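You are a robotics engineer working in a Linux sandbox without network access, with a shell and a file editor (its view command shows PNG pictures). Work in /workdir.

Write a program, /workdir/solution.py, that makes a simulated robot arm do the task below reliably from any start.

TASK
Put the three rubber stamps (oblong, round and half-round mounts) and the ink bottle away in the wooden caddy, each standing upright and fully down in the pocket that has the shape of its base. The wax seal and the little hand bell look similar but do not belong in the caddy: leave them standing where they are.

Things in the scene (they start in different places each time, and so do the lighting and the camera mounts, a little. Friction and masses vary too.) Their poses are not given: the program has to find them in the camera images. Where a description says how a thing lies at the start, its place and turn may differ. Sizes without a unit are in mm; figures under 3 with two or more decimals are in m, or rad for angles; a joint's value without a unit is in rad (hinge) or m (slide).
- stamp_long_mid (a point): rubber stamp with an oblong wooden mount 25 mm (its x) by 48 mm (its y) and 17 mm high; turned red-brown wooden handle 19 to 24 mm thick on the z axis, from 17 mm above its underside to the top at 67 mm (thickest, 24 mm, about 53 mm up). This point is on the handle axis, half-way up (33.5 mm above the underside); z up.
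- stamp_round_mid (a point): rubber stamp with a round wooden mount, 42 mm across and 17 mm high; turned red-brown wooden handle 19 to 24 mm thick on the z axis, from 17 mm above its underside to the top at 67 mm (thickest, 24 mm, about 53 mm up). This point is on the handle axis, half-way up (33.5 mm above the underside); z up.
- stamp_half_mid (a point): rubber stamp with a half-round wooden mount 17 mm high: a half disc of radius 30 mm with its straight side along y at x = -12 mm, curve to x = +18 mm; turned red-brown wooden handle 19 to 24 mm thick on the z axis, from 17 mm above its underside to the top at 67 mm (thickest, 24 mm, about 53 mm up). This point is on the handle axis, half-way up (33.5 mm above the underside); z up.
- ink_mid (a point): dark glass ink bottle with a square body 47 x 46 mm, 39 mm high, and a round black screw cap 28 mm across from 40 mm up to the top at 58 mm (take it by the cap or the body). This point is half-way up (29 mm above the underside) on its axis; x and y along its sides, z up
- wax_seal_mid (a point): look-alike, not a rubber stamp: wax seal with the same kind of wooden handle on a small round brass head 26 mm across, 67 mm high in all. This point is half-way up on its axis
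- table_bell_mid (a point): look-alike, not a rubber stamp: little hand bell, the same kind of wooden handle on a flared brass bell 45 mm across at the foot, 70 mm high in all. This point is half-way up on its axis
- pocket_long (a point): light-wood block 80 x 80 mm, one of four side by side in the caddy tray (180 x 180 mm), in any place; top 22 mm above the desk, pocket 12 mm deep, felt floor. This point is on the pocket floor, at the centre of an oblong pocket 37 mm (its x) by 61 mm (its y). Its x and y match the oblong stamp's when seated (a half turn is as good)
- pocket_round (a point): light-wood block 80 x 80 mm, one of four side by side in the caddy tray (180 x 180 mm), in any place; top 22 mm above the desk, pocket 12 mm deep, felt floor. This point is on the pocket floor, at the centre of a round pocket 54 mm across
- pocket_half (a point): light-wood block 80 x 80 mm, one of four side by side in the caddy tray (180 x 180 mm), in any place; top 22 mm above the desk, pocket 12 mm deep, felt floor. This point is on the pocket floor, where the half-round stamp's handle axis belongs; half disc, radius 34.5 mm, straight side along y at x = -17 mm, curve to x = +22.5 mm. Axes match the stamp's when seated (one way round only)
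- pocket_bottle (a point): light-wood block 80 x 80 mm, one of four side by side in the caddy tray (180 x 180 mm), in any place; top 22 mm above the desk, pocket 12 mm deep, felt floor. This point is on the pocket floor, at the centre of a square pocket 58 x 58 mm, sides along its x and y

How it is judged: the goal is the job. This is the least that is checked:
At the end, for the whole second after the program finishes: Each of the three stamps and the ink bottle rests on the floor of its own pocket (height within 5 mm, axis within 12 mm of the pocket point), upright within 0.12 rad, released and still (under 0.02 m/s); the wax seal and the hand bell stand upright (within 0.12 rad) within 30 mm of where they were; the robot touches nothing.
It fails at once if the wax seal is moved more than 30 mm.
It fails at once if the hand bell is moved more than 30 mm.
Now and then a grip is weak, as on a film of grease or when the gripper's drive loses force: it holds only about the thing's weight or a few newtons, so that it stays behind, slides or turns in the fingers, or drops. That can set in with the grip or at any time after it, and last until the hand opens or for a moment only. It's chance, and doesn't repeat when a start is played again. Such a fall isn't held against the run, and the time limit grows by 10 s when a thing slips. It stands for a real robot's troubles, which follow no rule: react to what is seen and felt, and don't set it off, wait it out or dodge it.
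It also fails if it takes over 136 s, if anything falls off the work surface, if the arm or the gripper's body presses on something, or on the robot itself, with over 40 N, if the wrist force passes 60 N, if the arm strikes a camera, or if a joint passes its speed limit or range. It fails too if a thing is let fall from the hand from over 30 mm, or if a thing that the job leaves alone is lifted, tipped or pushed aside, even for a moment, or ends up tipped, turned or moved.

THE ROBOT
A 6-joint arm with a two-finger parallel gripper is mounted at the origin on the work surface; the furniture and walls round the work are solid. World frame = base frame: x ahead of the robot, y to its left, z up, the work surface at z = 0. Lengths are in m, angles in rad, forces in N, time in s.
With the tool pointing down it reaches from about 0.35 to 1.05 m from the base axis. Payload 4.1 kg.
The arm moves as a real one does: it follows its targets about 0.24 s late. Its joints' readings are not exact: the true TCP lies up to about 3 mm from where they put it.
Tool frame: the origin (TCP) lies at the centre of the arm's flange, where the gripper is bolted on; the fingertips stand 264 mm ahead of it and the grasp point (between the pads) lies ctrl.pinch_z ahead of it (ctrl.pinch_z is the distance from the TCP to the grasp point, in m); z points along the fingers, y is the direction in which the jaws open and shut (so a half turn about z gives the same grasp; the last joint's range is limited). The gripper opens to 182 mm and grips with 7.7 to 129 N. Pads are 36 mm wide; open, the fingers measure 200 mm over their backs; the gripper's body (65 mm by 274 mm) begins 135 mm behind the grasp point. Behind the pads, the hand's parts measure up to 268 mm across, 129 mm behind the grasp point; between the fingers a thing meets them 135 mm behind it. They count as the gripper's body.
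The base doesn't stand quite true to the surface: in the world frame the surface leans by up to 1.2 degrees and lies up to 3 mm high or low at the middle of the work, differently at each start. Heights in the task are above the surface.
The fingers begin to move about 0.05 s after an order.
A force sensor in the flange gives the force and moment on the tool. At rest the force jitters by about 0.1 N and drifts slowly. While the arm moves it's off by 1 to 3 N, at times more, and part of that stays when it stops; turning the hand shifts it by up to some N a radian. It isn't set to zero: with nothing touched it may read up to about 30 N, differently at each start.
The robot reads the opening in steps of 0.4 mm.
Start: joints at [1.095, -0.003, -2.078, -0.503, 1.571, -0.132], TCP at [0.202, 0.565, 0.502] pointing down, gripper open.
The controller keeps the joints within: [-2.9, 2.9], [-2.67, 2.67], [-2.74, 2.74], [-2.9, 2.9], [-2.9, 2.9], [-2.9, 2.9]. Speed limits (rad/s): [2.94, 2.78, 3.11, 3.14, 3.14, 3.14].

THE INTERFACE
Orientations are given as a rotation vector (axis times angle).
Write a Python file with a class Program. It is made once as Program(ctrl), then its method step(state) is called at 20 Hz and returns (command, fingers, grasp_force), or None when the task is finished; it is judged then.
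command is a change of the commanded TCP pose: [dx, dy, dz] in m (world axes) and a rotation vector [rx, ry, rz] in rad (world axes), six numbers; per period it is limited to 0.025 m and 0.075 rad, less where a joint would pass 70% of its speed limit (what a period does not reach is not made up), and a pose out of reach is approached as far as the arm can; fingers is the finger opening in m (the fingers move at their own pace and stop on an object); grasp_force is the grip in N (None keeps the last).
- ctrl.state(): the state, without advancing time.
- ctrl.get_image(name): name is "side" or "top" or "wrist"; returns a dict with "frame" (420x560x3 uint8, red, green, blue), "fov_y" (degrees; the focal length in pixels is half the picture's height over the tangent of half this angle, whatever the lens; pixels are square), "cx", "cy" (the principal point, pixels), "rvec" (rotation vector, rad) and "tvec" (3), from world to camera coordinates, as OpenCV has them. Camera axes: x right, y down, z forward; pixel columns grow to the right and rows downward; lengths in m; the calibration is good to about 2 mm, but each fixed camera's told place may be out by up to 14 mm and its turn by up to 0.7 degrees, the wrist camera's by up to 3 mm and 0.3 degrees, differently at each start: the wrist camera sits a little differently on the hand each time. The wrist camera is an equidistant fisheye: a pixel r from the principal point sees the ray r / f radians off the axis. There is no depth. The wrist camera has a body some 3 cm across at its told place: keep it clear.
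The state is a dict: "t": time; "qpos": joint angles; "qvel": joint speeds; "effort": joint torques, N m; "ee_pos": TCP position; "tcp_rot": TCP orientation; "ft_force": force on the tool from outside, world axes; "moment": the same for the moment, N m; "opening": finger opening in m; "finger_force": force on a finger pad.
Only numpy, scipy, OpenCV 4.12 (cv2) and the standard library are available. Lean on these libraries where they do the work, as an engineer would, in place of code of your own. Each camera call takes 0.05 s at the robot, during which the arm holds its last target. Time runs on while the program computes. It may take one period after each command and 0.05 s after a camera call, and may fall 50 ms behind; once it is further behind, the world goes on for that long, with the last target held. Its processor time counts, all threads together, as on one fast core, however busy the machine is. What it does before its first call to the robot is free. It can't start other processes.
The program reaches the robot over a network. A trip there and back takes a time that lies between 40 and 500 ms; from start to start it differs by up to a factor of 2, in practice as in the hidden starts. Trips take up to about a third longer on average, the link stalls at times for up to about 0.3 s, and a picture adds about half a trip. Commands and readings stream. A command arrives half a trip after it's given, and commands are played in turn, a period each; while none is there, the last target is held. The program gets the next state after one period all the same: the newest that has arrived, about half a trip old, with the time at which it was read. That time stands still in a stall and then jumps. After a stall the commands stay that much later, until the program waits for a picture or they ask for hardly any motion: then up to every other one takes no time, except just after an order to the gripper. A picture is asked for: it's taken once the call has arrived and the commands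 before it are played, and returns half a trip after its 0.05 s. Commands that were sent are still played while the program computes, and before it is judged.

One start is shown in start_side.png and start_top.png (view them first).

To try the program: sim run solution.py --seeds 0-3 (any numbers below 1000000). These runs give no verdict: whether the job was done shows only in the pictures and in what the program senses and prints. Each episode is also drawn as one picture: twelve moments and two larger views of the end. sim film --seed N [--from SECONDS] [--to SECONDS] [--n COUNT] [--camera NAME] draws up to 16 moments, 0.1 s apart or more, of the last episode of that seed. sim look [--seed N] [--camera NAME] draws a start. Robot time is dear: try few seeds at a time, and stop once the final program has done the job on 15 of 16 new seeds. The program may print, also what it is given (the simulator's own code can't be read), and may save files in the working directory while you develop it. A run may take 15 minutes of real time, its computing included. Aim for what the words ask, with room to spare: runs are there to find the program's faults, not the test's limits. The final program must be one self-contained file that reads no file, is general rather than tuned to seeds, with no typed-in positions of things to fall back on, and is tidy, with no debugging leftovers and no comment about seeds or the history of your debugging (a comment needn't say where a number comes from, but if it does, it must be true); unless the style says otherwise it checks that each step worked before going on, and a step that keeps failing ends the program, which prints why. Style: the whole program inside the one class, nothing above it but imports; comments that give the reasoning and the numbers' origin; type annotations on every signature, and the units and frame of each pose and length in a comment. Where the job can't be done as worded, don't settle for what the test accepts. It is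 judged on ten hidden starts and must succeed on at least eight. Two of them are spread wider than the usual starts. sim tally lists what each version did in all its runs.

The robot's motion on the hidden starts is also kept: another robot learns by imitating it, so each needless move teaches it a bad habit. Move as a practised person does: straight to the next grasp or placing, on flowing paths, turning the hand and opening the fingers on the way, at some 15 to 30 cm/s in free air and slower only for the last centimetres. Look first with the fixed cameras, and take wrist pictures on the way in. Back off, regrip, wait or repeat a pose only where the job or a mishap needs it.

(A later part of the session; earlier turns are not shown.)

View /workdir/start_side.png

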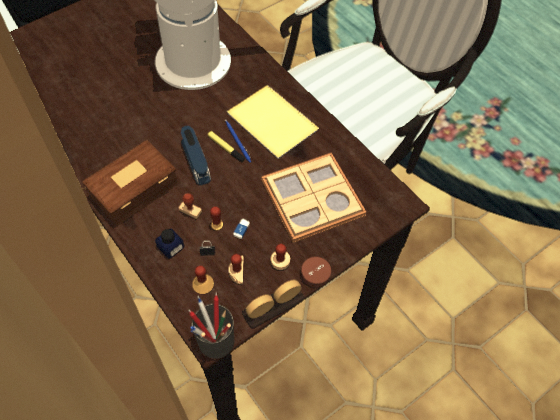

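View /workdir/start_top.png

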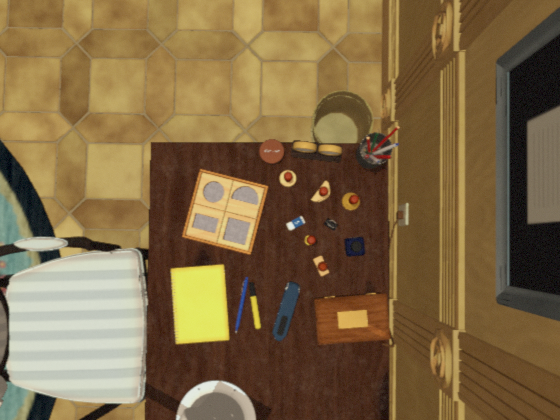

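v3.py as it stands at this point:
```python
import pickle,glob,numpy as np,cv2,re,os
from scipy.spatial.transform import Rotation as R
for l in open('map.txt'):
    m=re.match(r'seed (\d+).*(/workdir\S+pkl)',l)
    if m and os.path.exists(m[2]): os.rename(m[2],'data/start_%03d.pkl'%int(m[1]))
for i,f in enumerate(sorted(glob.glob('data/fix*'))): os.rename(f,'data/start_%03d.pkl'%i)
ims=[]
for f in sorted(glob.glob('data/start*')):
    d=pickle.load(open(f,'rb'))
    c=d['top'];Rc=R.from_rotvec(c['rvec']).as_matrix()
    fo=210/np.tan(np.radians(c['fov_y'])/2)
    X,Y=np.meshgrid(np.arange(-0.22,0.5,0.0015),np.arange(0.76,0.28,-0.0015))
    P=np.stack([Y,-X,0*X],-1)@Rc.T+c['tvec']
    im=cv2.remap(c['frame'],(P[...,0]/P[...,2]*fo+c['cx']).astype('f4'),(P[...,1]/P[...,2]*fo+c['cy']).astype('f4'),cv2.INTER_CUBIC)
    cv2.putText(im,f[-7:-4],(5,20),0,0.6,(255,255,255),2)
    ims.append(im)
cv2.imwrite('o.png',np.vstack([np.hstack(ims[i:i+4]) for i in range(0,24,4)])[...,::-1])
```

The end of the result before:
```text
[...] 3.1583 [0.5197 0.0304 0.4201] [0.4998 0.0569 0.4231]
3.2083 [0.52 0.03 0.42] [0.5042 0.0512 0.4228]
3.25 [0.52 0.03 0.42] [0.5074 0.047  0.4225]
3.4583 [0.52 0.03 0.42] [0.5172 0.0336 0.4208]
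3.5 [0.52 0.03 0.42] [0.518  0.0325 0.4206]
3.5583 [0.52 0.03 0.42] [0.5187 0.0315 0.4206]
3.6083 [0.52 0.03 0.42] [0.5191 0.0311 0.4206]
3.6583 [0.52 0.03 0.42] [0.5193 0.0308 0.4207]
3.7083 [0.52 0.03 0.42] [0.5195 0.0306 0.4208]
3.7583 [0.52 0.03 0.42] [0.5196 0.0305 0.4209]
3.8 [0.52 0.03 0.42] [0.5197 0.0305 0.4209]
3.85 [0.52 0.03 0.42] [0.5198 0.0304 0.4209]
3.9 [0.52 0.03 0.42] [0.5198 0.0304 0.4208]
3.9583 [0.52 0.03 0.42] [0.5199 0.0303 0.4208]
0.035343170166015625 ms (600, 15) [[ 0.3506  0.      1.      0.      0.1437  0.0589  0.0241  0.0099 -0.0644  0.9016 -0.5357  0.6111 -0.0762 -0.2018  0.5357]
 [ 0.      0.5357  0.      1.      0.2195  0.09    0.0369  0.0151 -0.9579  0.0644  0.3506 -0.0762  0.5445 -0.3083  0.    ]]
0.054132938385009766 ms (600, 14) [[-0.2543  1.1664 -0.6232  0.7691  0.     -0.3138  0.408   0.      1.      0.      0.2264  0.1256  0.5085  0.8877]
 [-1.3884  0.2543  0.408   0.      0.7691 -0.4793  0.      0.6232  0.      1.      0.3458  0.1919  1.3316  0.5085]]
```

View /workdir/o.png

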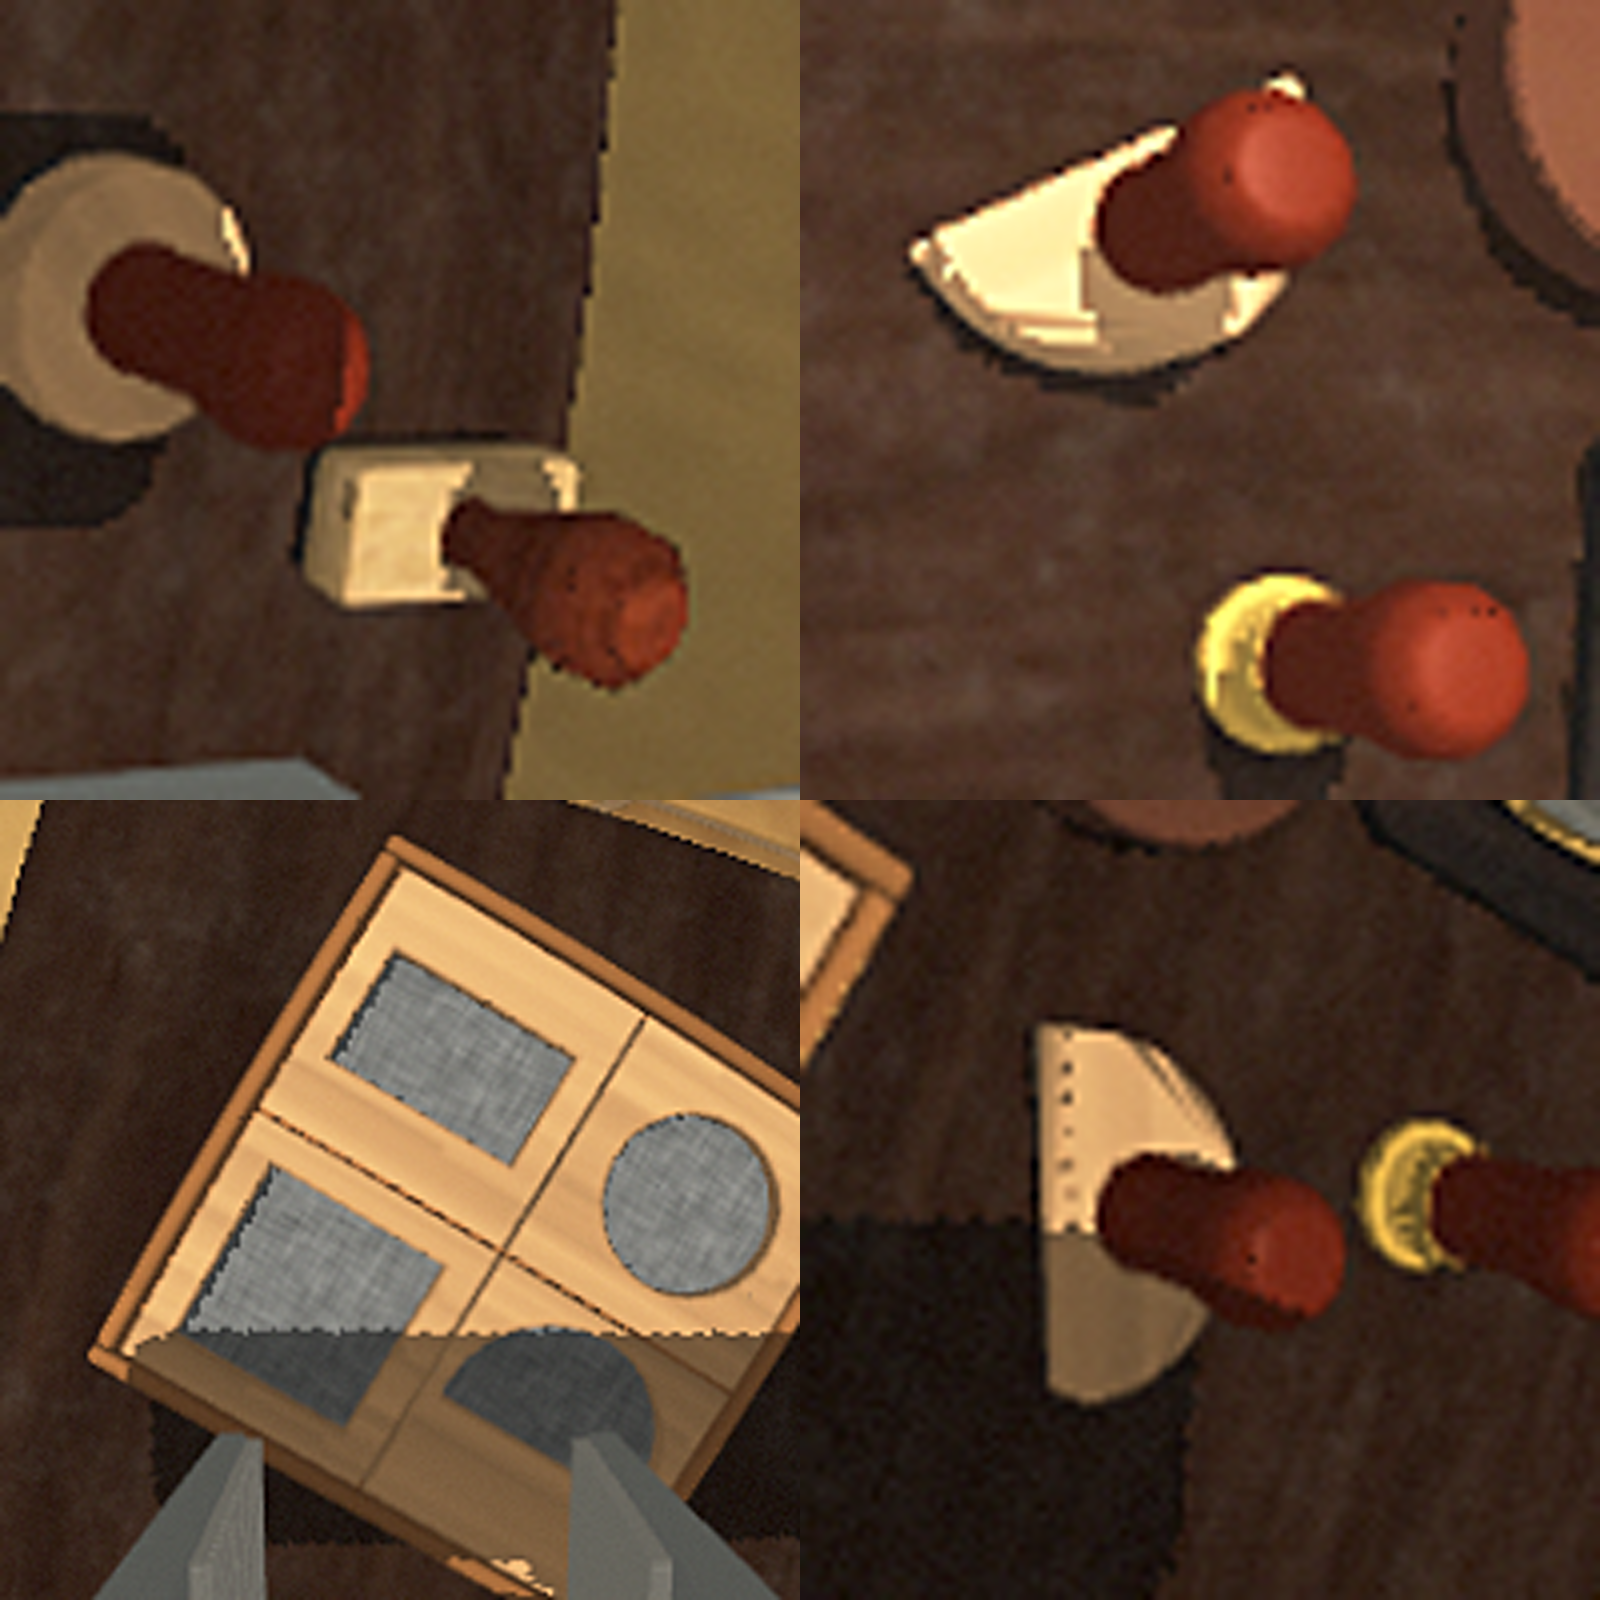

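```bash
cd /workdir; cat > part_vision.py <<'E'
from collections.abc import Callable, Generator
from dataclasses import dataclass, field
from itertools import combinations
from typing import Any

import cv2
import numpy as np
from scipy.ndimage import gaussian_filter1d
from scipy.optimize import linear_sum_assignment
from scipy.spatial.distance import pdist
from scipy.spatial.transform import Rotation


class Program:
    """Puts the three stamps and the ink bottle into their pockets in the caddy.

    The top camera finds and names everything. Wrist pictures taken on the way refine that:
    each thing is a few convex solids whose outlines are fitted to colour edges, and one Kalman
    filter holds the things' poses, the lean of the desk and the errors of the camera mounts.

    Units are m, rad, s and N. Positions are in the world frame unless a comment says otherwise.
    A thing's own frame has its origin at the centre of its underside and z up its axis.
    A "spot" is [x, y, yaw] on the desk. A "hand pose" is [x, y, z, yaw, pitch]: the point midway
    between the fingertips, the heading of the tool's x axis, and a tilt about the jaw axis.
    """

    @dataclass(eq=False)
    class Solid:
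        """A convex part of one colour."""
        points: np.ndarray                  # m, frame of its thing; the part is their convex hull
        colour: str                         # key of the colour map that shows it
        hollow: bool = False                # a pocket: only the floor seen through the rim shows

    @dataclass(eq=False)
    class Thing:
        """Something on the desk and what is known of it."""
        name: str
        solids: list
        slot: slice                         # where its spot lies in the filter's state
        radius: float = 0.0                 # m, reach from its axis
        height: float = 0.0                 # m, above its underside
        period: float = 0.0                 # rad of yaw after which it looks the same; 0 if round
        rest: float = 0.0                   # m, its underside above the desk
        seat: np.ndarray | None = None      # its pocket: [x, y, yaw] in the caddy's frame
        held: np.ndarray | None = None      # 4x4, its pose in the fingertip frame while gripped

    @dataclass(eq=False)
    class View:
        """One picture with its told calibration."""
        camera: str
        pose: np.ndarray                    # 4x4, camera frame to world
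        matrix: np.ndarray                  # 3x3 pinhole matrix, pixels
        opening: float                      # m, finger opening when it was taken
        maps: dict = field(default_factory=dict)    # colour name -> image of 0..1

    class Failure(Exception):
        """A step that cannot be completed; the message says why."""

    # Layout of the filter's state. A camera's error is a shift (m) and a turn (rad) in its own
    # frame; SHOT is the same for the current picture alone; DESK is the surface's height (m)
    # at the caddy and its slopes along world x and y. The things' spots follow.
    CAMERAS = {"wrist": slice(0, 6), "top": slice(6, 12), "side": slice(12, 18)}
    SHOT = slice(18, 24)
    DESK = slice(24, 27)

    TIPS = 0.264            # m, fingertips ahead of the flange along tool z (given)
    RIM = 0.022             # m, top of the pocket blocks above the desk (given)
    FLOOR = 0.010           # m, pocket floors above the desk (given: 12 mm deep)
    PITCH = 0.082           # m, between block centres (measured in wrist pictures)
    HAND_ROW = 262          # wrist picture row below which the gripper's body hides the scene
    # Where the wrist camera sits in the fingertip frame is told with each picture.

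    # ------------------------------------------------------------------ models

    @staticmethod
    def turned(profile: list[tuple[float, float]]) -> np.ndarray:
        """Points (m) of a body of revolution from its (radius, height) profile in mm."""
        a = np.linspace(0, 2 * np.pi, 24, endpoint=False)
        return np.vstack([np.c_[r * np.cos(a), r * np.sin(a), np.full(24, z)]
                          for r, z in profile]) / 1000

    @staticmethod
    def prism(plan: np.ndarray, low: float, high: float) -> np.ndarray:
        """Points (m) of a prism over a plan outline in mm: the lower ring, then the upper."""
        return np.vstack([np.c_[plan, np.full(len(plan), z)] for z in (low, high)]) / 1000

    @staticmethod
    def box(x: float, y: float, corner: float = 0.0) -> np.ndarray:
        """Plan outline of an x by y rectangle with rounded corners, in the unit given."""
        a = np.repeat(np.arange(4), 3) * np.pi / 2 + np.tile([0.01, 0.785, 1.56], 4)
        rim = np.c_[np.cos(a), np.sin(a)]
        return np.sign(rim) * (np.array([x, y]) / 2 - corner) + corner * rim

    @staticmethod
    def arc(radius: float, centre: float = 0.0, half_angle: float = np.pi) -> np.ndarray:
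        """Plan outline of a disc, or of its part about +x, centred at x = centre."""
        a = np.linspace(-half_angle, half_angle, 25)
        return np.c_[centre + radius * np.cos(a), radius * np.sin(a)]

    def build_models(self) -> None:
        """The things' shapes: sizes (mm) from the task, profiles read off wrist pictures."""
        def handle(neck: float, foot: float, lift: float = 0.0) -> "Program.Solid":
            knob = [(11.2, 47), (12, 53), (11.3, 59), (9.3, 64), (6.5, 67)]
            return self.Solid(self.turned([(neck, foot)] + [(r, z + lift) for r, z in knob]), "red")

        def mount(plan: np.ndarray) -> "Program.Solid":
            return self.Solid(self.prism(plan, 3, 17), "wood")    # the lowest 3 mm are dark rubber

        half = np.pi / 2
        shapes = {
            "oblong stamp": ([handle(5, 17), mount(self.box(25, 48, 2))], np.pi),
            "round stamp": ([handle(9.5, 17), mount(self.arc(21))], 0.0),
            "half-round stamp": ([handle(9.5, 17), mount(self.arc(30, -12, half))], 2 * np.pi),
            "ink bottle": ([self.Solid(self.turned([(14, 40), (14, 58)]), "black"),
                            self.Solid(self.prism(self.box(47, 46, 5), 1, 37), "blue")], half),
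            "wax seal": ([handle(9.5, 17), self.Solid(self.turned([(13, 0), (13, 8)]), "brass")], 0.0),
            "hand bell": ([handle(9.5, 28, 3),
                           self.Solid(self.turned([(22.5, 0), (22, 3), (10, 28)]), "brass")], 0.0),
            "caddy": ([self.Solid(self.prism(self.box(180, 180, 1), 0, 20), "wood")], half),
        }
        self.things = {}
        for name, (solids, period) in shapes.items():
            points = np.vstack([s.points for s in solids])
            first = self.DESK.stop + 3 * len(self.things)
            self.things[name] = self.Thing(name, solids, slice(first, first + 3), period=period,
                                           radius=np.hypot(*points[:, :2].T).max(),
                                           height=points[:, 2].max())
        self.caddy = self.things.pop("caddy")
        self.pocket_plans = {"oblong stamp": self.box(37, 61), "round stamp": self.arc(27),
                             "half-round stamp": self.arc(34.5, -17, half),
                             "ink bottle": self.box(58, 58)}
        self.pocket_plans["half-round stamp"] = self.arc(39.5, -17, half) * [1, 34.5 / 39.5]

        # Prior spreads: about half of the limits that the task gives for cameras and desk.
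        spread = np.r_[[0.0015] * 3, [0.003] * 3, ([0.008] * 3 + [0.007] * 3) * 2, [1e-3] * 6,
                       0.003, 0.012, 0.012, np.ones(3 * len(shapes))]
        self.mean = np.zeros(len(spread))
        self.cov = np.diag(spread ** 2)
        self.desk_origin = np.zeros(2)      # world x, y at which DESK's height holds

    def fingers(self, opening: float) -> list["Program.Solid"]:
        """The two fingers in the fingertip frame (m); their taper is read off wrist pictures."""
        one = np.array([[x * width, opening / 2 + y * thick, z]
                        for width, thick, z in ((0.015, 0.008, 0.0), (0.018, 0.012, -0.115))
                        for x in (-1, 1) for y in (0, 1)])
        return [self.Solid(one * [1, side, 1], "grey") for side in (-1, 1)]

    # ---------------------------------------------------------------- geometry

    @staticmethod
    def frame(position: np.ndarray, turn: np.ndarray) -> np.ndarray:
        """4x4 pose from a position (m) and a rotation vector (rad)."""
        pose = np.eye(4)
        pose[:3, :3] = cv2.Rodrigues(np.asarray(turn, float))[0]
        pose[:3, 3] = position
        return pose

    @staticmethod
    def apply(pose: np.ndarray, points: np.ndarray) -> np.ndarray:
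        """Points (m) carried from a pose's own frame into its parent frame."""
        return points @ pose[:3, :3].T + pose[:3, 3]

    @staticmethod
    def wrap(angle: Any, period: float = 2 * np.pi) -> Any:
        """The angle (rad) brought to within half a period of zero."""
        return (angle + period / 2) % period - period / 2

    def desk_z(self, xy: np.ndarray) -> Any:
        """World z (m) of the desk under world x, y."""
        desk = self.mean[self.DESK]
        return desk[0] + (xy[..., :2] - self.desk_origin) @ desk[1:]

    def standing(self, spot: np.ndarray, rest: float = 0.0) -> np.ndarray:
        """4x4 world pose of a thing upright at a spot with its underside `rest` m above the desk."""
        _, along_x, along_y = self.mean[self.DESK]
        lean = self.frame([spot[0], spot[1], self.desk_z(spot)], [along_y, -along_x, 0])
        return lean @ self.frame([0, 0, rest], [0, 0, spot[2]])

    def pose_of(self, thing: "Program.Thing") -> np.ndarray:
        """4x4 world pose of a standing thing as now believed."""
        return self.standing(self.mean[thing.slot], thing.rest)

    def seat_spot(self, thing: "Program.Thing") -> np.ndarray:
        """World spot of the thing's pocket."""
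        xy = self.apply(self.pose_of(self.caddy), np.r_[thing.seat[:2], self.FLOOR])[:2]
        return np.r_[xy, self.mean[self.caddy.slot][2] + thing.seat[2]]

    def camera_pose(self, view: "Program.View") -> np.ndarray:
        """4x4 camera-to-world pose with the estimated mount error taken out."""
        error = self.mean[self.CAMERAS[view.camera]] + self.mean[self.SHOT]
        return view.pose @ self.frame(error[:3], error[3:])

    @staticmethod
    def project(view: "Program.View", points: np.ndarray) -> tuple[np.ndarray, np.ndarray]:
        """Pixels of camera-frame points (m), and their derivatives by a shift and a turn."""
        zero, points = np.zeros(3), np.ascontiguousarray(points)[:, None]
        if view.camera == "wrist":
            pixels, slope = cv2.fisheye.projectPoints(points, zero, zero, view.matrix, np.zeros(4))
            columns = [11, 12, 13, 8, 9, 10]
        else:
            pixels, slope = cv2.projectPoints(points, zero, zero, view.matrix, None)
            columns = [3, 4, 5, 0, 1, 2]
        return pixels[:, 0], slope[:, columns].reshape(-1, 2, 6)

    def pixels(self, view: "Program.View", points: np.ndarray) -> np.ndarray:
        """Pixels of world points."""
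        return self.project(view, self.apply(np.linalg.inv(self.camera_pose(view)), points))[0]

    def on_desk(self, view: "Program.View", pixels: np.ndarray, height: float) -> np.ndarray:
        """World x, y (m) at which the pixels' rays pass `height` m above the desk."""
        pixels = np.asarray(pixels, float).reshape(-1, 1, 2)
        lens = cv2.fisheye if view.camera == "wrist" else cv2
        flat = lens.undistortPoints(pixels, view.matrix, np.zeros(4))[:, 0]
        camera = self.camera_pose(view)
        rays, eye = np.c_[flat, np.ones(len(flat))] @ camera[:3, :3].T, camera[:3, 3]
        sink = rays[:, 2] - rays[:, :2] @ self.mean[self.DESK][1:]
        return eye[:2] + rays[:, :2] * ((self.desk_z(eye) + height - eye[2]) / sink)[:, None]

    def outline(self, view: "Program.View", solid: "Program.Solid", pose: np.ndarray) -> np.ndarray:
        """Camera-frame points (m) on the solid's outline in order; `pose` is solid to camera."""
        points = self.apply(pose, solid.points)
        if not solid.hollow:
            pixels = self.project(view, points)[0].astype(np.float32)
            return points[cv2.convexHull(pixels, returnPoints=False)[:, 0]]
        # Felt is bounded by the floor's edge where the wall faces the camera, else by the rim.
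        floor, rim = np.split(points, 2)
        faces = np.einsum("ij,ij->i", np.cross(np.roll(floor, -1, 0) - floor, rim - floor), floor) > 0
        edges = np.where(faces[:, None, None], np.stack([floor, np.roll(floor, -1, 0)], 1),
                         np.stack([rim, np.roll(rim, -1, 0)], 1))
        return edges.reshape(-1, 3)[::-1]

    def polygon(self, view: "Program.View", solid: "Program.Solid", pose: np.ndarray) -> np.ndarray:
        """The solid's outline in whole pixels; `pose` is solid to camera."""
        return np.rint(self.project(view, self.outline(view, solid, pose))[0]).astype(np.int32)

    # ------------------------------------------------------------------ vision

    def make_view(self, camera: str, shot: dict, opening: float) -> "Program.View":
        """Turn a camera's answer into a view with soft maps of the colours that matter."""
        focal = shot["frame"].shape[0] / 2 / np.tan(np.radians(shot["fov_y"]) / 2)
        view = self.View(camera, np.linalg.inv(self.frame(shot["tvec"], shot["rvec"])),
                         np.array([[focal, 0, shot["cx"]], [0, focal, shot["cy"]], [0, 0, 1]]), opening)
        image = shot["frame"][:self.HAND_ROW] if camera == "wrist" else shot["frame"]

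        def ramp(values: np.ndarray, zero: float, one: float) -> np.ndarray:
            return np.clip((values - zero) / (one - zero), 0, 1)

        # Log ratios of the channels hardly change in the hand's shadow. Read off pictures:
        # red over green is 0.9 on handles, 0.4 on the desk and below 0.3 on wood; green over
        # blue is 0.85 on brass, 0.35 on wood and desk, 0.05 on felt and below -0.15 on the glass.
        red, green, blue = cv2.split(cv2.log(cv2.GaussianBlur(image.astype(np.float32), (3, 3), 0.7) + 4))
        redness, yellowness = red - green, green - blue
        brown = (redness > 0.25) & (redness < 0.6) & (yellowness < 0.55) & (green < 4.5)
        light = green - float(np.median(green[::4, ::4][brown[::4, ::4]]))     # against the desk
        is_red, is_light = ramp(redness, 0.55, 0.8), ramp(light, 0.25, 0.85)
        neutral, is_blue = ramp(yellowness, 0.3, 0.12), ramp(yellowness, 0.12, -0.15)
        pale, brass = is_light * (1 - is_red), ramp(yellowness, 0.55, 0.75)
        view.maps = {"red": is_red, "brass": pale * brass, "wood": pale * (1 - neutral) * (1 - brass),
                     "felt": neutral * ramp(light, -0.3, 0.1), "grey": ramp(redness, 0.22, 0.08) * is_light,
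                     "blue": is_blue * (1 - is_light) * ramp(redness, -0.45, -0.25),
                     "black": (1 - is_blue) * ramp(redness, 0.3, 0.15) * (1 - is_light),
                     "desk": brown.astype(np.float32)}
        # Joint readings and timing put each picture out by a little of its own.
        self.forget(self.SHOT, np.zeros(6), np.r_[[0.0005] * 3, [0.001] * 3])
        return view

    def forget(self, slot: slice, mean: np.ndarray, spread: np.ndarray) -> None:
        """Start a part of the filter's state afresh."""
        self.mean[slot] = mean
        self.cov[slot, :] = self.cov[:, slot] = 0
        self.cov[slot, slot] = np.diag(np.square(spread))

    def evidence(self, view: "Program.View", solids: list, pose: np.ndarray) -> float:
        """Pixels of the right colour less those of the wrong, under solids at a 4x4 world pose."""
        pose = np.linalg.inv(self.camera_pose(view)) @ pose
        polygons = [self.polygon(view, solid, pose) for solid in solids]
        low = np.maximum(np.vstack(polygons).min(0), 0)
        high = np.maximum(np.vstack(polygons).max(0) + 1, low)
        patches = [view.maps[s.colour][low[1]:high[1], low[0]:high[0]] for s in solids]
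        if patches[0].size == 0:
            return 0.0
        owner = np.full(patches[0].shape, 255, np.uint8)
        for i in np.argsort([-np.linalg.norm(self.apply(pose, s.points).mean(0)) for s in solids]):
            cv2.fillPoly(owner, [polygons[i] - low], int(i))
        return sum(float((2 * patch[owner == i] - 1).sum()) for i, patch in enumerate(patches))

    def cover(self, view: "Program.View") -> tuple[np.ndarray, np.ndarray]:
        """Image of the height (m) of the highest known solid at each pixel, widened a little."""
        to_camera = np.linalg.inv(self.camera_pose(view))
        parts = [(self.pose_of(t) if t.held is None else self.hand_in(view) @ t.held, solid)
                 for t in self.things.values() for solid in t.solids]
        if view.camera == "wrist":
            parts += [(self.hand_in(view), finger) for finger in self.fingers(view.opening)]
        image = np.full(view.maps["red"].shape, -1, np.float32)
        for top, pose, solid in sorted(((self.apply(p, s.points)[:, 2].max(), p, s) for p, s in parts),
                                       key=lambda part: part[0]):
            if np.isfinite(top) and self.apply(to_camera @ pose, solid.points)[:, 2].min() > 0.05:
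                polygon = self.polygon(view, solid, to_camera @ pose)
                cv2.fillPoly(image, [polygon], top)
                cv2.polylines(image, [polygon], True, top, 4)
        return image

    def hand_in(self, view: "Program.View") -> np.ndarray:
        """4x4 world pose of the fingertip frame when the wrist picture was taken."""
        shot = self.mean[self.SHOT]
        return view.pose @ self.frame(shot[:3], shot[3:]) @ self.tips_in_camera

    @staticmethod
    def sample(image: np.ndarray, pixels: np.ndarray, outside: float = 0.0) -> np.ndarray:
        """Bilinear samples of an image at a 2-D array of pixels."""
        return cv2.remap(image, pixels.astype(np.float32), None, cv2.INTER_LINEAR, borderValue=outside)

    def edge_points(self, view: "Program.View", solid: "Program.Solid", pose: np.ndarray,
                    cover: np.ndarray) -> tuple[np.ndarray, ...]:
        """Unhidden outline points of a solid at a 4x4 world pose, about 3 pixels apart.

        Returns their camera-frame places (m), pixels, outward normals and pixel derivatives.
        """
        corners = self.outline(view, solid, np.linalg.inv(self.camera_pose(view)) @ pose)
        corners = np.vstack([corners, corners[:1]])
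        run = np.r_[0, np.cumsum(np.linalg.norm(np.diff(self.project(view, corners)[0], axis=0), axis=1))]
        stops = np.linspace(0, run[-1], int(np.clip(run[-1] / 3, 16, 80)), endpoint=False)
        points = np.stack([np.interp(stops, run, axis) for axis in corners.T], 1)
        pixels, slope = self.project(view, points)
        along = np.roll(pixels, -1, 0) - np.roll(pixels, 1, 0)
        normals = along[:, ::-1] * [1, -1] / (np.linalg.norm(along, axis=1)[:, None] + 1e-9)
        normals *= np.sign(np.sum(normals * (pixels - pixels.mean(0))))
        top = self.apply(pose, solid.points)[:, 2].max()
        above = self.sample(cover, pixels[:, None] + normals[:, None] * [[-3], [3]], 1.0).max(1)
        seen = above < top + 0.003
        return points[seen], pixels[seen], normals[seen], slope[seen]

    def best_shift(self, view: "Program.View", solids: list, edges: list, reach: float) -> tuple[np.ndarray, float]:
        """Pixel shift within `reach` that lays the outlines best on their edges, and the mean contrast."""
        steps = np.arange(-12, 13) * max(reach / 12, 0.5)
        shifts = np.stack(np.meshgrid(steps, steps), -1).reshape(-1, 2)
        gap = max(2.0, reach / 12)
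        contrast = np.zeros(len(shifts))
        count = 0
        for solid, (_, pixels, normals, _) in zip(solids, edges):
            if len(pixels):
                places, step = pixels[::2] + shifts[:, None], gap * normals[::2]
                image = view.maps[solid.colour]
                contrast += (self.sample(image, places - step) - self.sample(image, places + step)).sum(1)
                count += len(step)
        # Of shifts that fit equally well the smallest is the likeliest.
        best = np.argmax(contrast - 1e-3 * count * np.hypot(*shifts.T))
        return shifts[best], contrast[best] / max(count, 1)

    def edge_offsets(self, image: np.ndarray, pixels: np.ndarray, normals: np.ndarray) -> tuple[np.ndarray, np.ndarray]:
        """Pixels along each normal to where a colour map falls off, and the height of that fall."""
        steps = np.arange(-6, 6.1, 0.5)
        profile = self.sample(image, pixels[:, None] + normals[:, None] * steps[:, None])
        fall = np.maximum(-gaussian_filter1d(profile, 1.5, axis=1, order=1, mode="nearest"), 0)
        peak = np.argmax(fall * np.exp(-(steps / 5) ** 2), axis=1)
        fall *= np.abs(steps - steps[peak][:, None]) <= 1.5
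        return fall @ steps / (fall.sum(1) + 1e-6), fall.sum(1)

    def track(self, view: "Program.View", thing: "Program.Thing | None", slack: float = 0.0) -> bool:
        """Fit a standing thing's outlines (None: the fingers') and update the filter.

        `slack` (m) widens the search. Returns whether the picture bore the fit out; if it did
        not, the filter stays as it was.
        """
        solids = self.fingers(view.opening) if thing is None else thing.solids
        camera = self.CAMERAS[view.camera]
        before, size = self.mean.copy(), len(self.mean)
        cover = self.cover(view)
        # Each solid may also look shifted (0.3 pixel) and grown or shrunk (0.7 pixel) by itself.
        prior = np.diag(np.r_[np.zeros(size), np.tile([0.3, 0.3, 0.7], len(solids)) ** -2.0])
        prior[:size, :size] = np.linalg.inv(self.cov)
        change, shift = np.zeros(len(prior)), np.zeros(2)
        for turn in range(3):
            pose = self.hand_in(view) if thing is None else self.pose_of(thing)
            edges = [self.edge_points(view, solid, pose, cover) for solid in solids]
            if sum(len(edge[0]) for edge in edges) < 15:
                self.mean = before
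                return False
            eye = self.camera_pose(view)
            rows = []
            for i, (points, _, normals, slope) in enumerate(edges):
                across = np.einsum("ni,nij->nj", normals, slope)
                row = np.zeros((len(points), len(prior)))
                row[:, camera] = -across
                row[:, size + 3 * i:size + 3 * i + 3] = np.c_[normals, np.ones(len(points))]
                if thing is not None:
                    by_world, world = across[:, :3] @ eye[:3, :3].T, self.apply(eye, points)
                    moment = np.cross(world - pose[:3, 3], by_world)
                    row[:, self.SHOT] = -across
                    row[:, thing.slot] = np.c_[by_world[:, :2], moment[:, 2] * (thing.period > 0)]
                    row[:, self.DESK] = by_world[:, 2:] * np.r_[1, pose[:2, 3] - self.desk_origin]
                    row[:, self.DESK.start + 1:self.DESK.stop] += moment[:, 1::-1] * [-1, 1]
                rows.append(row)
            rows = np.vstack(rows)
            if turn == 0:
                spread = np.sqrt(np.einsum("ni,ni->n", rows[:, :size] @ self.cov, rows[:, :size]).max())
                reach = 3.5 * spread + slack * view.matrix[0, 0] / np.linalg.norm(pose[:3, 3] - eye[:3, 3])
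                shift = self.best_shift(view, solids, edges, min(reach, 45))[0]
            found = [self.edge_offsets(view.maps[solid.colour], pixels + shift, normals)
                     for solid, (_, pixels, normals, _) in zip(solids, edges) if len(pixels)]
            offset, strength = np.concatenate(found, axis=1)
            wanted = offset + np.vstack([edge[2] for edge in edges]) @ shift + rows[:, :size] @ change[:size]
            # Cauchy weights drop the points that found some other edge.
            miss = offset / 2
            for _ in range(3):
                weight = np.clip(2 * strength - 0.4, 0, 1) / (1 + miss ** 2) / 0.7 ** 2
                information = prior + rows.T @ (rows * weight[:, None])
                change = np.linalg.solve(information, rows.T @ (weight * wanted))
                miss = wanted - rows @ change
            self.mean = before + change[:size]
            if np.any(shift):
                shift, cover = np.zeros(2), self.cover(view)
        self.quality = np.mean((strength > 0.3) & (np.abs(miss) < 1.5))
        self.last_fit = change[size:]
        if self.quality < 0.5:
            self.mean = before
            return False
        self.cov = np.linalg.inv(information)[:size, :size]
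        return True

    def blobs(self, view: "Program.View", mask: np.ndarray, height: float,
              areas: tuple[float, float]) -> np.ndarray:
        """World x, y (m) of the mask's blobs whose area (m2), `height` m above the desk, is in range."""
        _, _, stats, centres = cv2.connectedComponentsWithStats(mask.astype(np.uint8))
        here, right, below = (self.on_desk(view, centres + step, height) for step in ((0, 0), (1, 0), (0, 1)))
        area = stats[:, cv2.CC_STAT_AREA] * np.abs(np.linalg.det(np.stack([right - here, below - here], 1)))
        keep = (area > areas[0]) & (area < areas[1])
        keep[0] = False
        return here[keep]

    def best_spot(self, view: "Program.View", thing: "Program.Thing", xy: np.ndarray) -> tuple[float, np.ndarray]:
        """The evidence for the thing standing at world x, y, and its spot with the best yaw."""
        spots = [np.r_[xy, yaw] for yaw in np.arange(0, max(thing.period, 0.1), np.pi / 12)]
        scores = [self.evidence(view, thing.solids, self.standing(spot)) for spot in spots]
        return max(scores), spots[int(np.argmax(scores))]

    def find_caddy(self, view: "Program.View", on_top: np.ndarray) -> None:
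        """Find the caddy as four felt patches in a square, and which pocket lies in which block."""
        felt = cv2.morphologyEx(np.uint8(view.maps["felt"] * on_top > 0.5), cv2.MORPH_OPEN, np.ones((5, 5)))
        patches = self.blobs(view, felt, self.RIM, (0.0012, 0.0045))      # pockets: 19 to 34 cm2
        square = self.PITCH * np.sqrt([1, 1, 1, 1, 2, 2])
        fits = [(np.abs(np.sort(pdist(four)) - square).max(), np.array(four)) for four in combinations(patches, 4)]
        error, four = min(fits, key=lambda fit: fit[0], default=(1.0, None))
        if error > 0.015:
            raise self.Failure("the caddy's four pockets are not in the top picture")
        self.desk_origin = four.mean(0)
        yaw = np.angle(-np.sum(((four - self.desk_origin) @ [1, 1j]) ** 4)) / 4
        self.forget(self.caddy.slot, np.r_[self.desk_origin, yaw], [0.05, 0.05, 0.2])
        seats = [[np.r_[block, quarter * np.pi / 2] for quarter in range(4)]
                 for block in self.PITCH / 2 * np.array([[1, 1], [1, -1], [-1, -1], [-1, 1]])]

        def pocket(name: str, seat: np.ndarray) -> "Program.Solid":
            points = self.prism(self.pocket_plans[name], 1000 * self.FLOOR, 1000 * self.RIM)
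            return self.Solid(self.apply(self.frame(np.r_[seat[:2], 0], [0, 0, seat[2]]), points), "felt", True)

        names = list(self.pocket_plans)
        scores = np.array([[[self.evidence(view, [pocket(name, seat)], self.pose_of(self.caddy))
                             for seat in block] for block in seats] for name in names])
        for i, block in zip(*linear_sum_assignment(scores.max(2), maximize=True)):
            self.things[names[i]].seat = seats[block][np.argmax(scores[i, block])]
            self.caddy.solids.append(pocket(names[i], self.things[names[i]].seat))

    def survey(self, view: "Program.View") -> None:
        """Find the desk, the caddy, the six things and the pens in the top picture."""
        desk = cv2.morphologyEx(np.uint8(cv2.blur(view.maps["desk"], (5, 5)) > 0.6), cv2.MORPH_OPEN, np.ones((9, 9)))
        border = max(cv2.findContours(desk, cv2.RETR_EXTERNAL, cv2.CHAIN_APPROX_SIMPLE)[0], key=cv2.contourArea)
        border = cv2.convexHull(border)
        on_top = cv2.dilate(cv2.fillConvexPoly(np.zeros_like(desk), border, 1), np.ones((9, 9)))
        self.dbg = on_top
        self.find_caddy(view, on_top)

        # Knobs (4.5 cm2) survive an opening that removes the red pens; the bottle is a blue ring.
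        disc = cv2.getStructuringElement(cv2.MORPH_ELLIPSE, (5, 5))
        red = np.uint8(view.maps["red"] * on_top > 0.5)
        knobs = self.blobs(view, cv2.morphologyEx(red, cv2.MORPH_OPEN, disc), 0.05, (0.0002, 0.0011))
        glass = np.uint8((view.maps["blue"] + view.maps["black"]) * on_top > 0.5)
        squares = self.blobs(view, cv2.morphologyEx(glass, cv2.MORPH_OPEN, disc, iterations=2), 0.03, (0.0012, 0.0045))
        bottle = self.things["ink bottle"]
        for things, places in (([t for t in self.things.values() if t is not bottle], knobs), ([bottle], squares)):
            if len(places) < len(things):
                raise self.Failure("not all of the stamps, look-alikes and bottle are in the top picture")
            fits = [[self.best_spot(view, thing, xy) for xy in places] for thing in things]
            scores = np.array([[score for score, _ in row] for row in fits])
            self.dbg_scores = getattr(self, "dbg_scores", []) + [scores]
            for i, j in zip(*linear_sum_assignment(scores, maximize=True)):
                self.forget(things[i].slot, fits[i][j][1], [0.05, 0.05, 0.3])
E
cat > t_top.py <<'E'
import pickle,glob,sys,time,numpy as np,cv2,importlib
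np.set_printoptions(precision=3,suppress=True,linewidth=200)
from part_vision import Program
def draw(p,view,frame,k=3):
    im=cv2.resize(frame,None,fx=k,fy=k,interpolation=cv2.INTER_CUBIC)
    cov=p.cover(view)
    parts=[(p.pose_of(t) if t.held is None else p.hand_in(view)@t.held,s) for t in list(p.things.values())+[p.caddy] for s in t.solids]
    if view.camera=='wrist': parts+=[(p.hand_in(view),f) for f in p.fingers(view.opening)]
    for pose,s in parts:
        for q in p.edge_points(view,s,pose,cov)[1]: cv2.circle(im,tuple(np.rint((q+.5)*k-.5).astype(int).tolist()),1,(0,255,0) if s.colour!='brass' else (0,255,255),-1)
    return im
if __name__=='__main__':
  ims=[]
  for f in sorted(glob.glob('data/start*')):
    d=pickle.load(open(f,'rb'));p=Program();p.build_models();t0=time.time()
    v=p.make_view('top',d['top'],0.18)
    try: p.survey(v)
    except Program.Failure as e: print(f,e);continue
    t1=time.time();q=[]
    for t in [p.caddy]+list(p.things.values()): p.track(v,t);q.append(p.quality)
    sc=p.dbg_scores[0]
    from scipy.optimize import linear_sum_assignment as L
    r,c=L(sc,maximize=True);best=sc[r,c].sum();m=[]
    for i,j in zip(r,c):
        s2=sc.copy();s2[i,j]=-1e4;m.append(best-s2[L(s2,maximize=True)].sum())
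    print(f[-7:-4],'%.2f %.2f'%(t1-t0,time.time()-t1),np.array(q),sc.shape,sc[r,c].round(),np.round(m),p.dbg_scores[1].round())
    im=draw(p,v,d['top']['frame']*(0.5+0.5*p.dbg[...,None]).astype('f4')).clip(0,255).astype('u1')
    ims.append(im[390:870,420:1250])
  cv2.imwrite('o.png',np.vstack([np.hstack(ims[i:i+2]) for i in range(0,8,2)])[...,::-1])
E
OMP_NUM_THREADS=1 OPENBLAS_NUM_THREADS=1 python3 t_top.py
```

View /workdir/o.png

```text
data/start_000.pkl not all of the stamps, look-alikes and bottle are in the top picture
001 0.07 0.05 [0.807 1.    1.    1.    1.    1.    1.   ] (5, 5) [ 94. 135. 177.  45. 125.] [ 70. 139.  70. 207. 232.] [[154.]]
002 0.08 0.05 [0.863 1.    1.    1.    1.    1.    1.   ] (5, 5) [ 90. 118. 133.  32. 119.] [ 41. 115.  41. 207. 233.] [[185.   0.]]
data/start_003.pkl not all of the stamps, look-alikes and bottle are in the top picture
data/start_004.pkl not all of the stamps, look-alikes and bottle are in the top picture
data/start_005.pkl not all of the stamps, look-alikes and bottle are in the top picture
data/start_006.pkl not all of the stamps, look-alikes and bottle are in the top picture
data/start_007.pkl not all of the stamps, look-alikes and bottle are in the top picture
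data/start_008.pkl not all of the stamps, look-alikes and bottle are in the top picture
data/start_009.pkl not all of the stamps, look-alikes and bottle are in the top picture
data/start_010.pkl not all of the stamps, look-alikes and bottle are in the top picture
011 0.07 0.04 [0.882 1.    1.    1.    1.    1.    1.   ] (5, 5) [140. 150. 155.  80. 116.] [ 57. 135.  57. 215. 215.] [[141.]]
data/start_012.pkl not all of the stamps, look-alikes and bottle are in the top picture
data/start_013.pkl not all of the stamps, look-alikes and bottle are in the top picture
data/start_014.pkl not all of the stamps, look-alikes and bottle are in the top picture
data/start_015.pkl not all of the stamps, look-alikes and bottle are in the top picture
016 0.07 0.05 [0.913 1.    1.    1.    1.    1.    1.   ] (5, 5) [ 91.  99. 148.  59. 122.] [ 52. 118.  52. 226. 226.] [[ 141. -128.]]
data/start_017.pkl not all of the stamps, look-alikes and bottle are in the top picture
data/start_018.pkl not all of the stamps, look-alikes and bottle are in the top picture
data/start_019.pkl not all of the stamps, look-alikes and bottle are in the top picture
020 0.07 0.04 [0.891 1.    1.    1.    1.    1.    1.   ] (5, 5) [ 79.  87. 100.  41.  62.] [ 50.  91.  50. 182. 182.] [[-213.  192.]]
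data/start_021.pkl not all of the stamps, look-alikes and bottle are in the top picture
data/start_022.pkl not all of the stamps, look-alikes and bottle are in the top picture
023 0.07 0.04 [0.847 1.    1.    1.    1.    1.    1.   ] (5, 5) [111. 129. 156.  78. 142.] [ 71. 121.  71. 239. 240.] [[189.]]
Traceback (most recent call last):
  File "/workdir/t_top.py", line 29, in <module>
    cv2.imwrite('o.png',np.vstack([np.hstack(ims[i:i+2]) for i in range(0,8,2)])[...,::-1])
                                   ~~~~~~~~~^^^^^^^^^^^^
ValueError: need at least one array to concatenate
```

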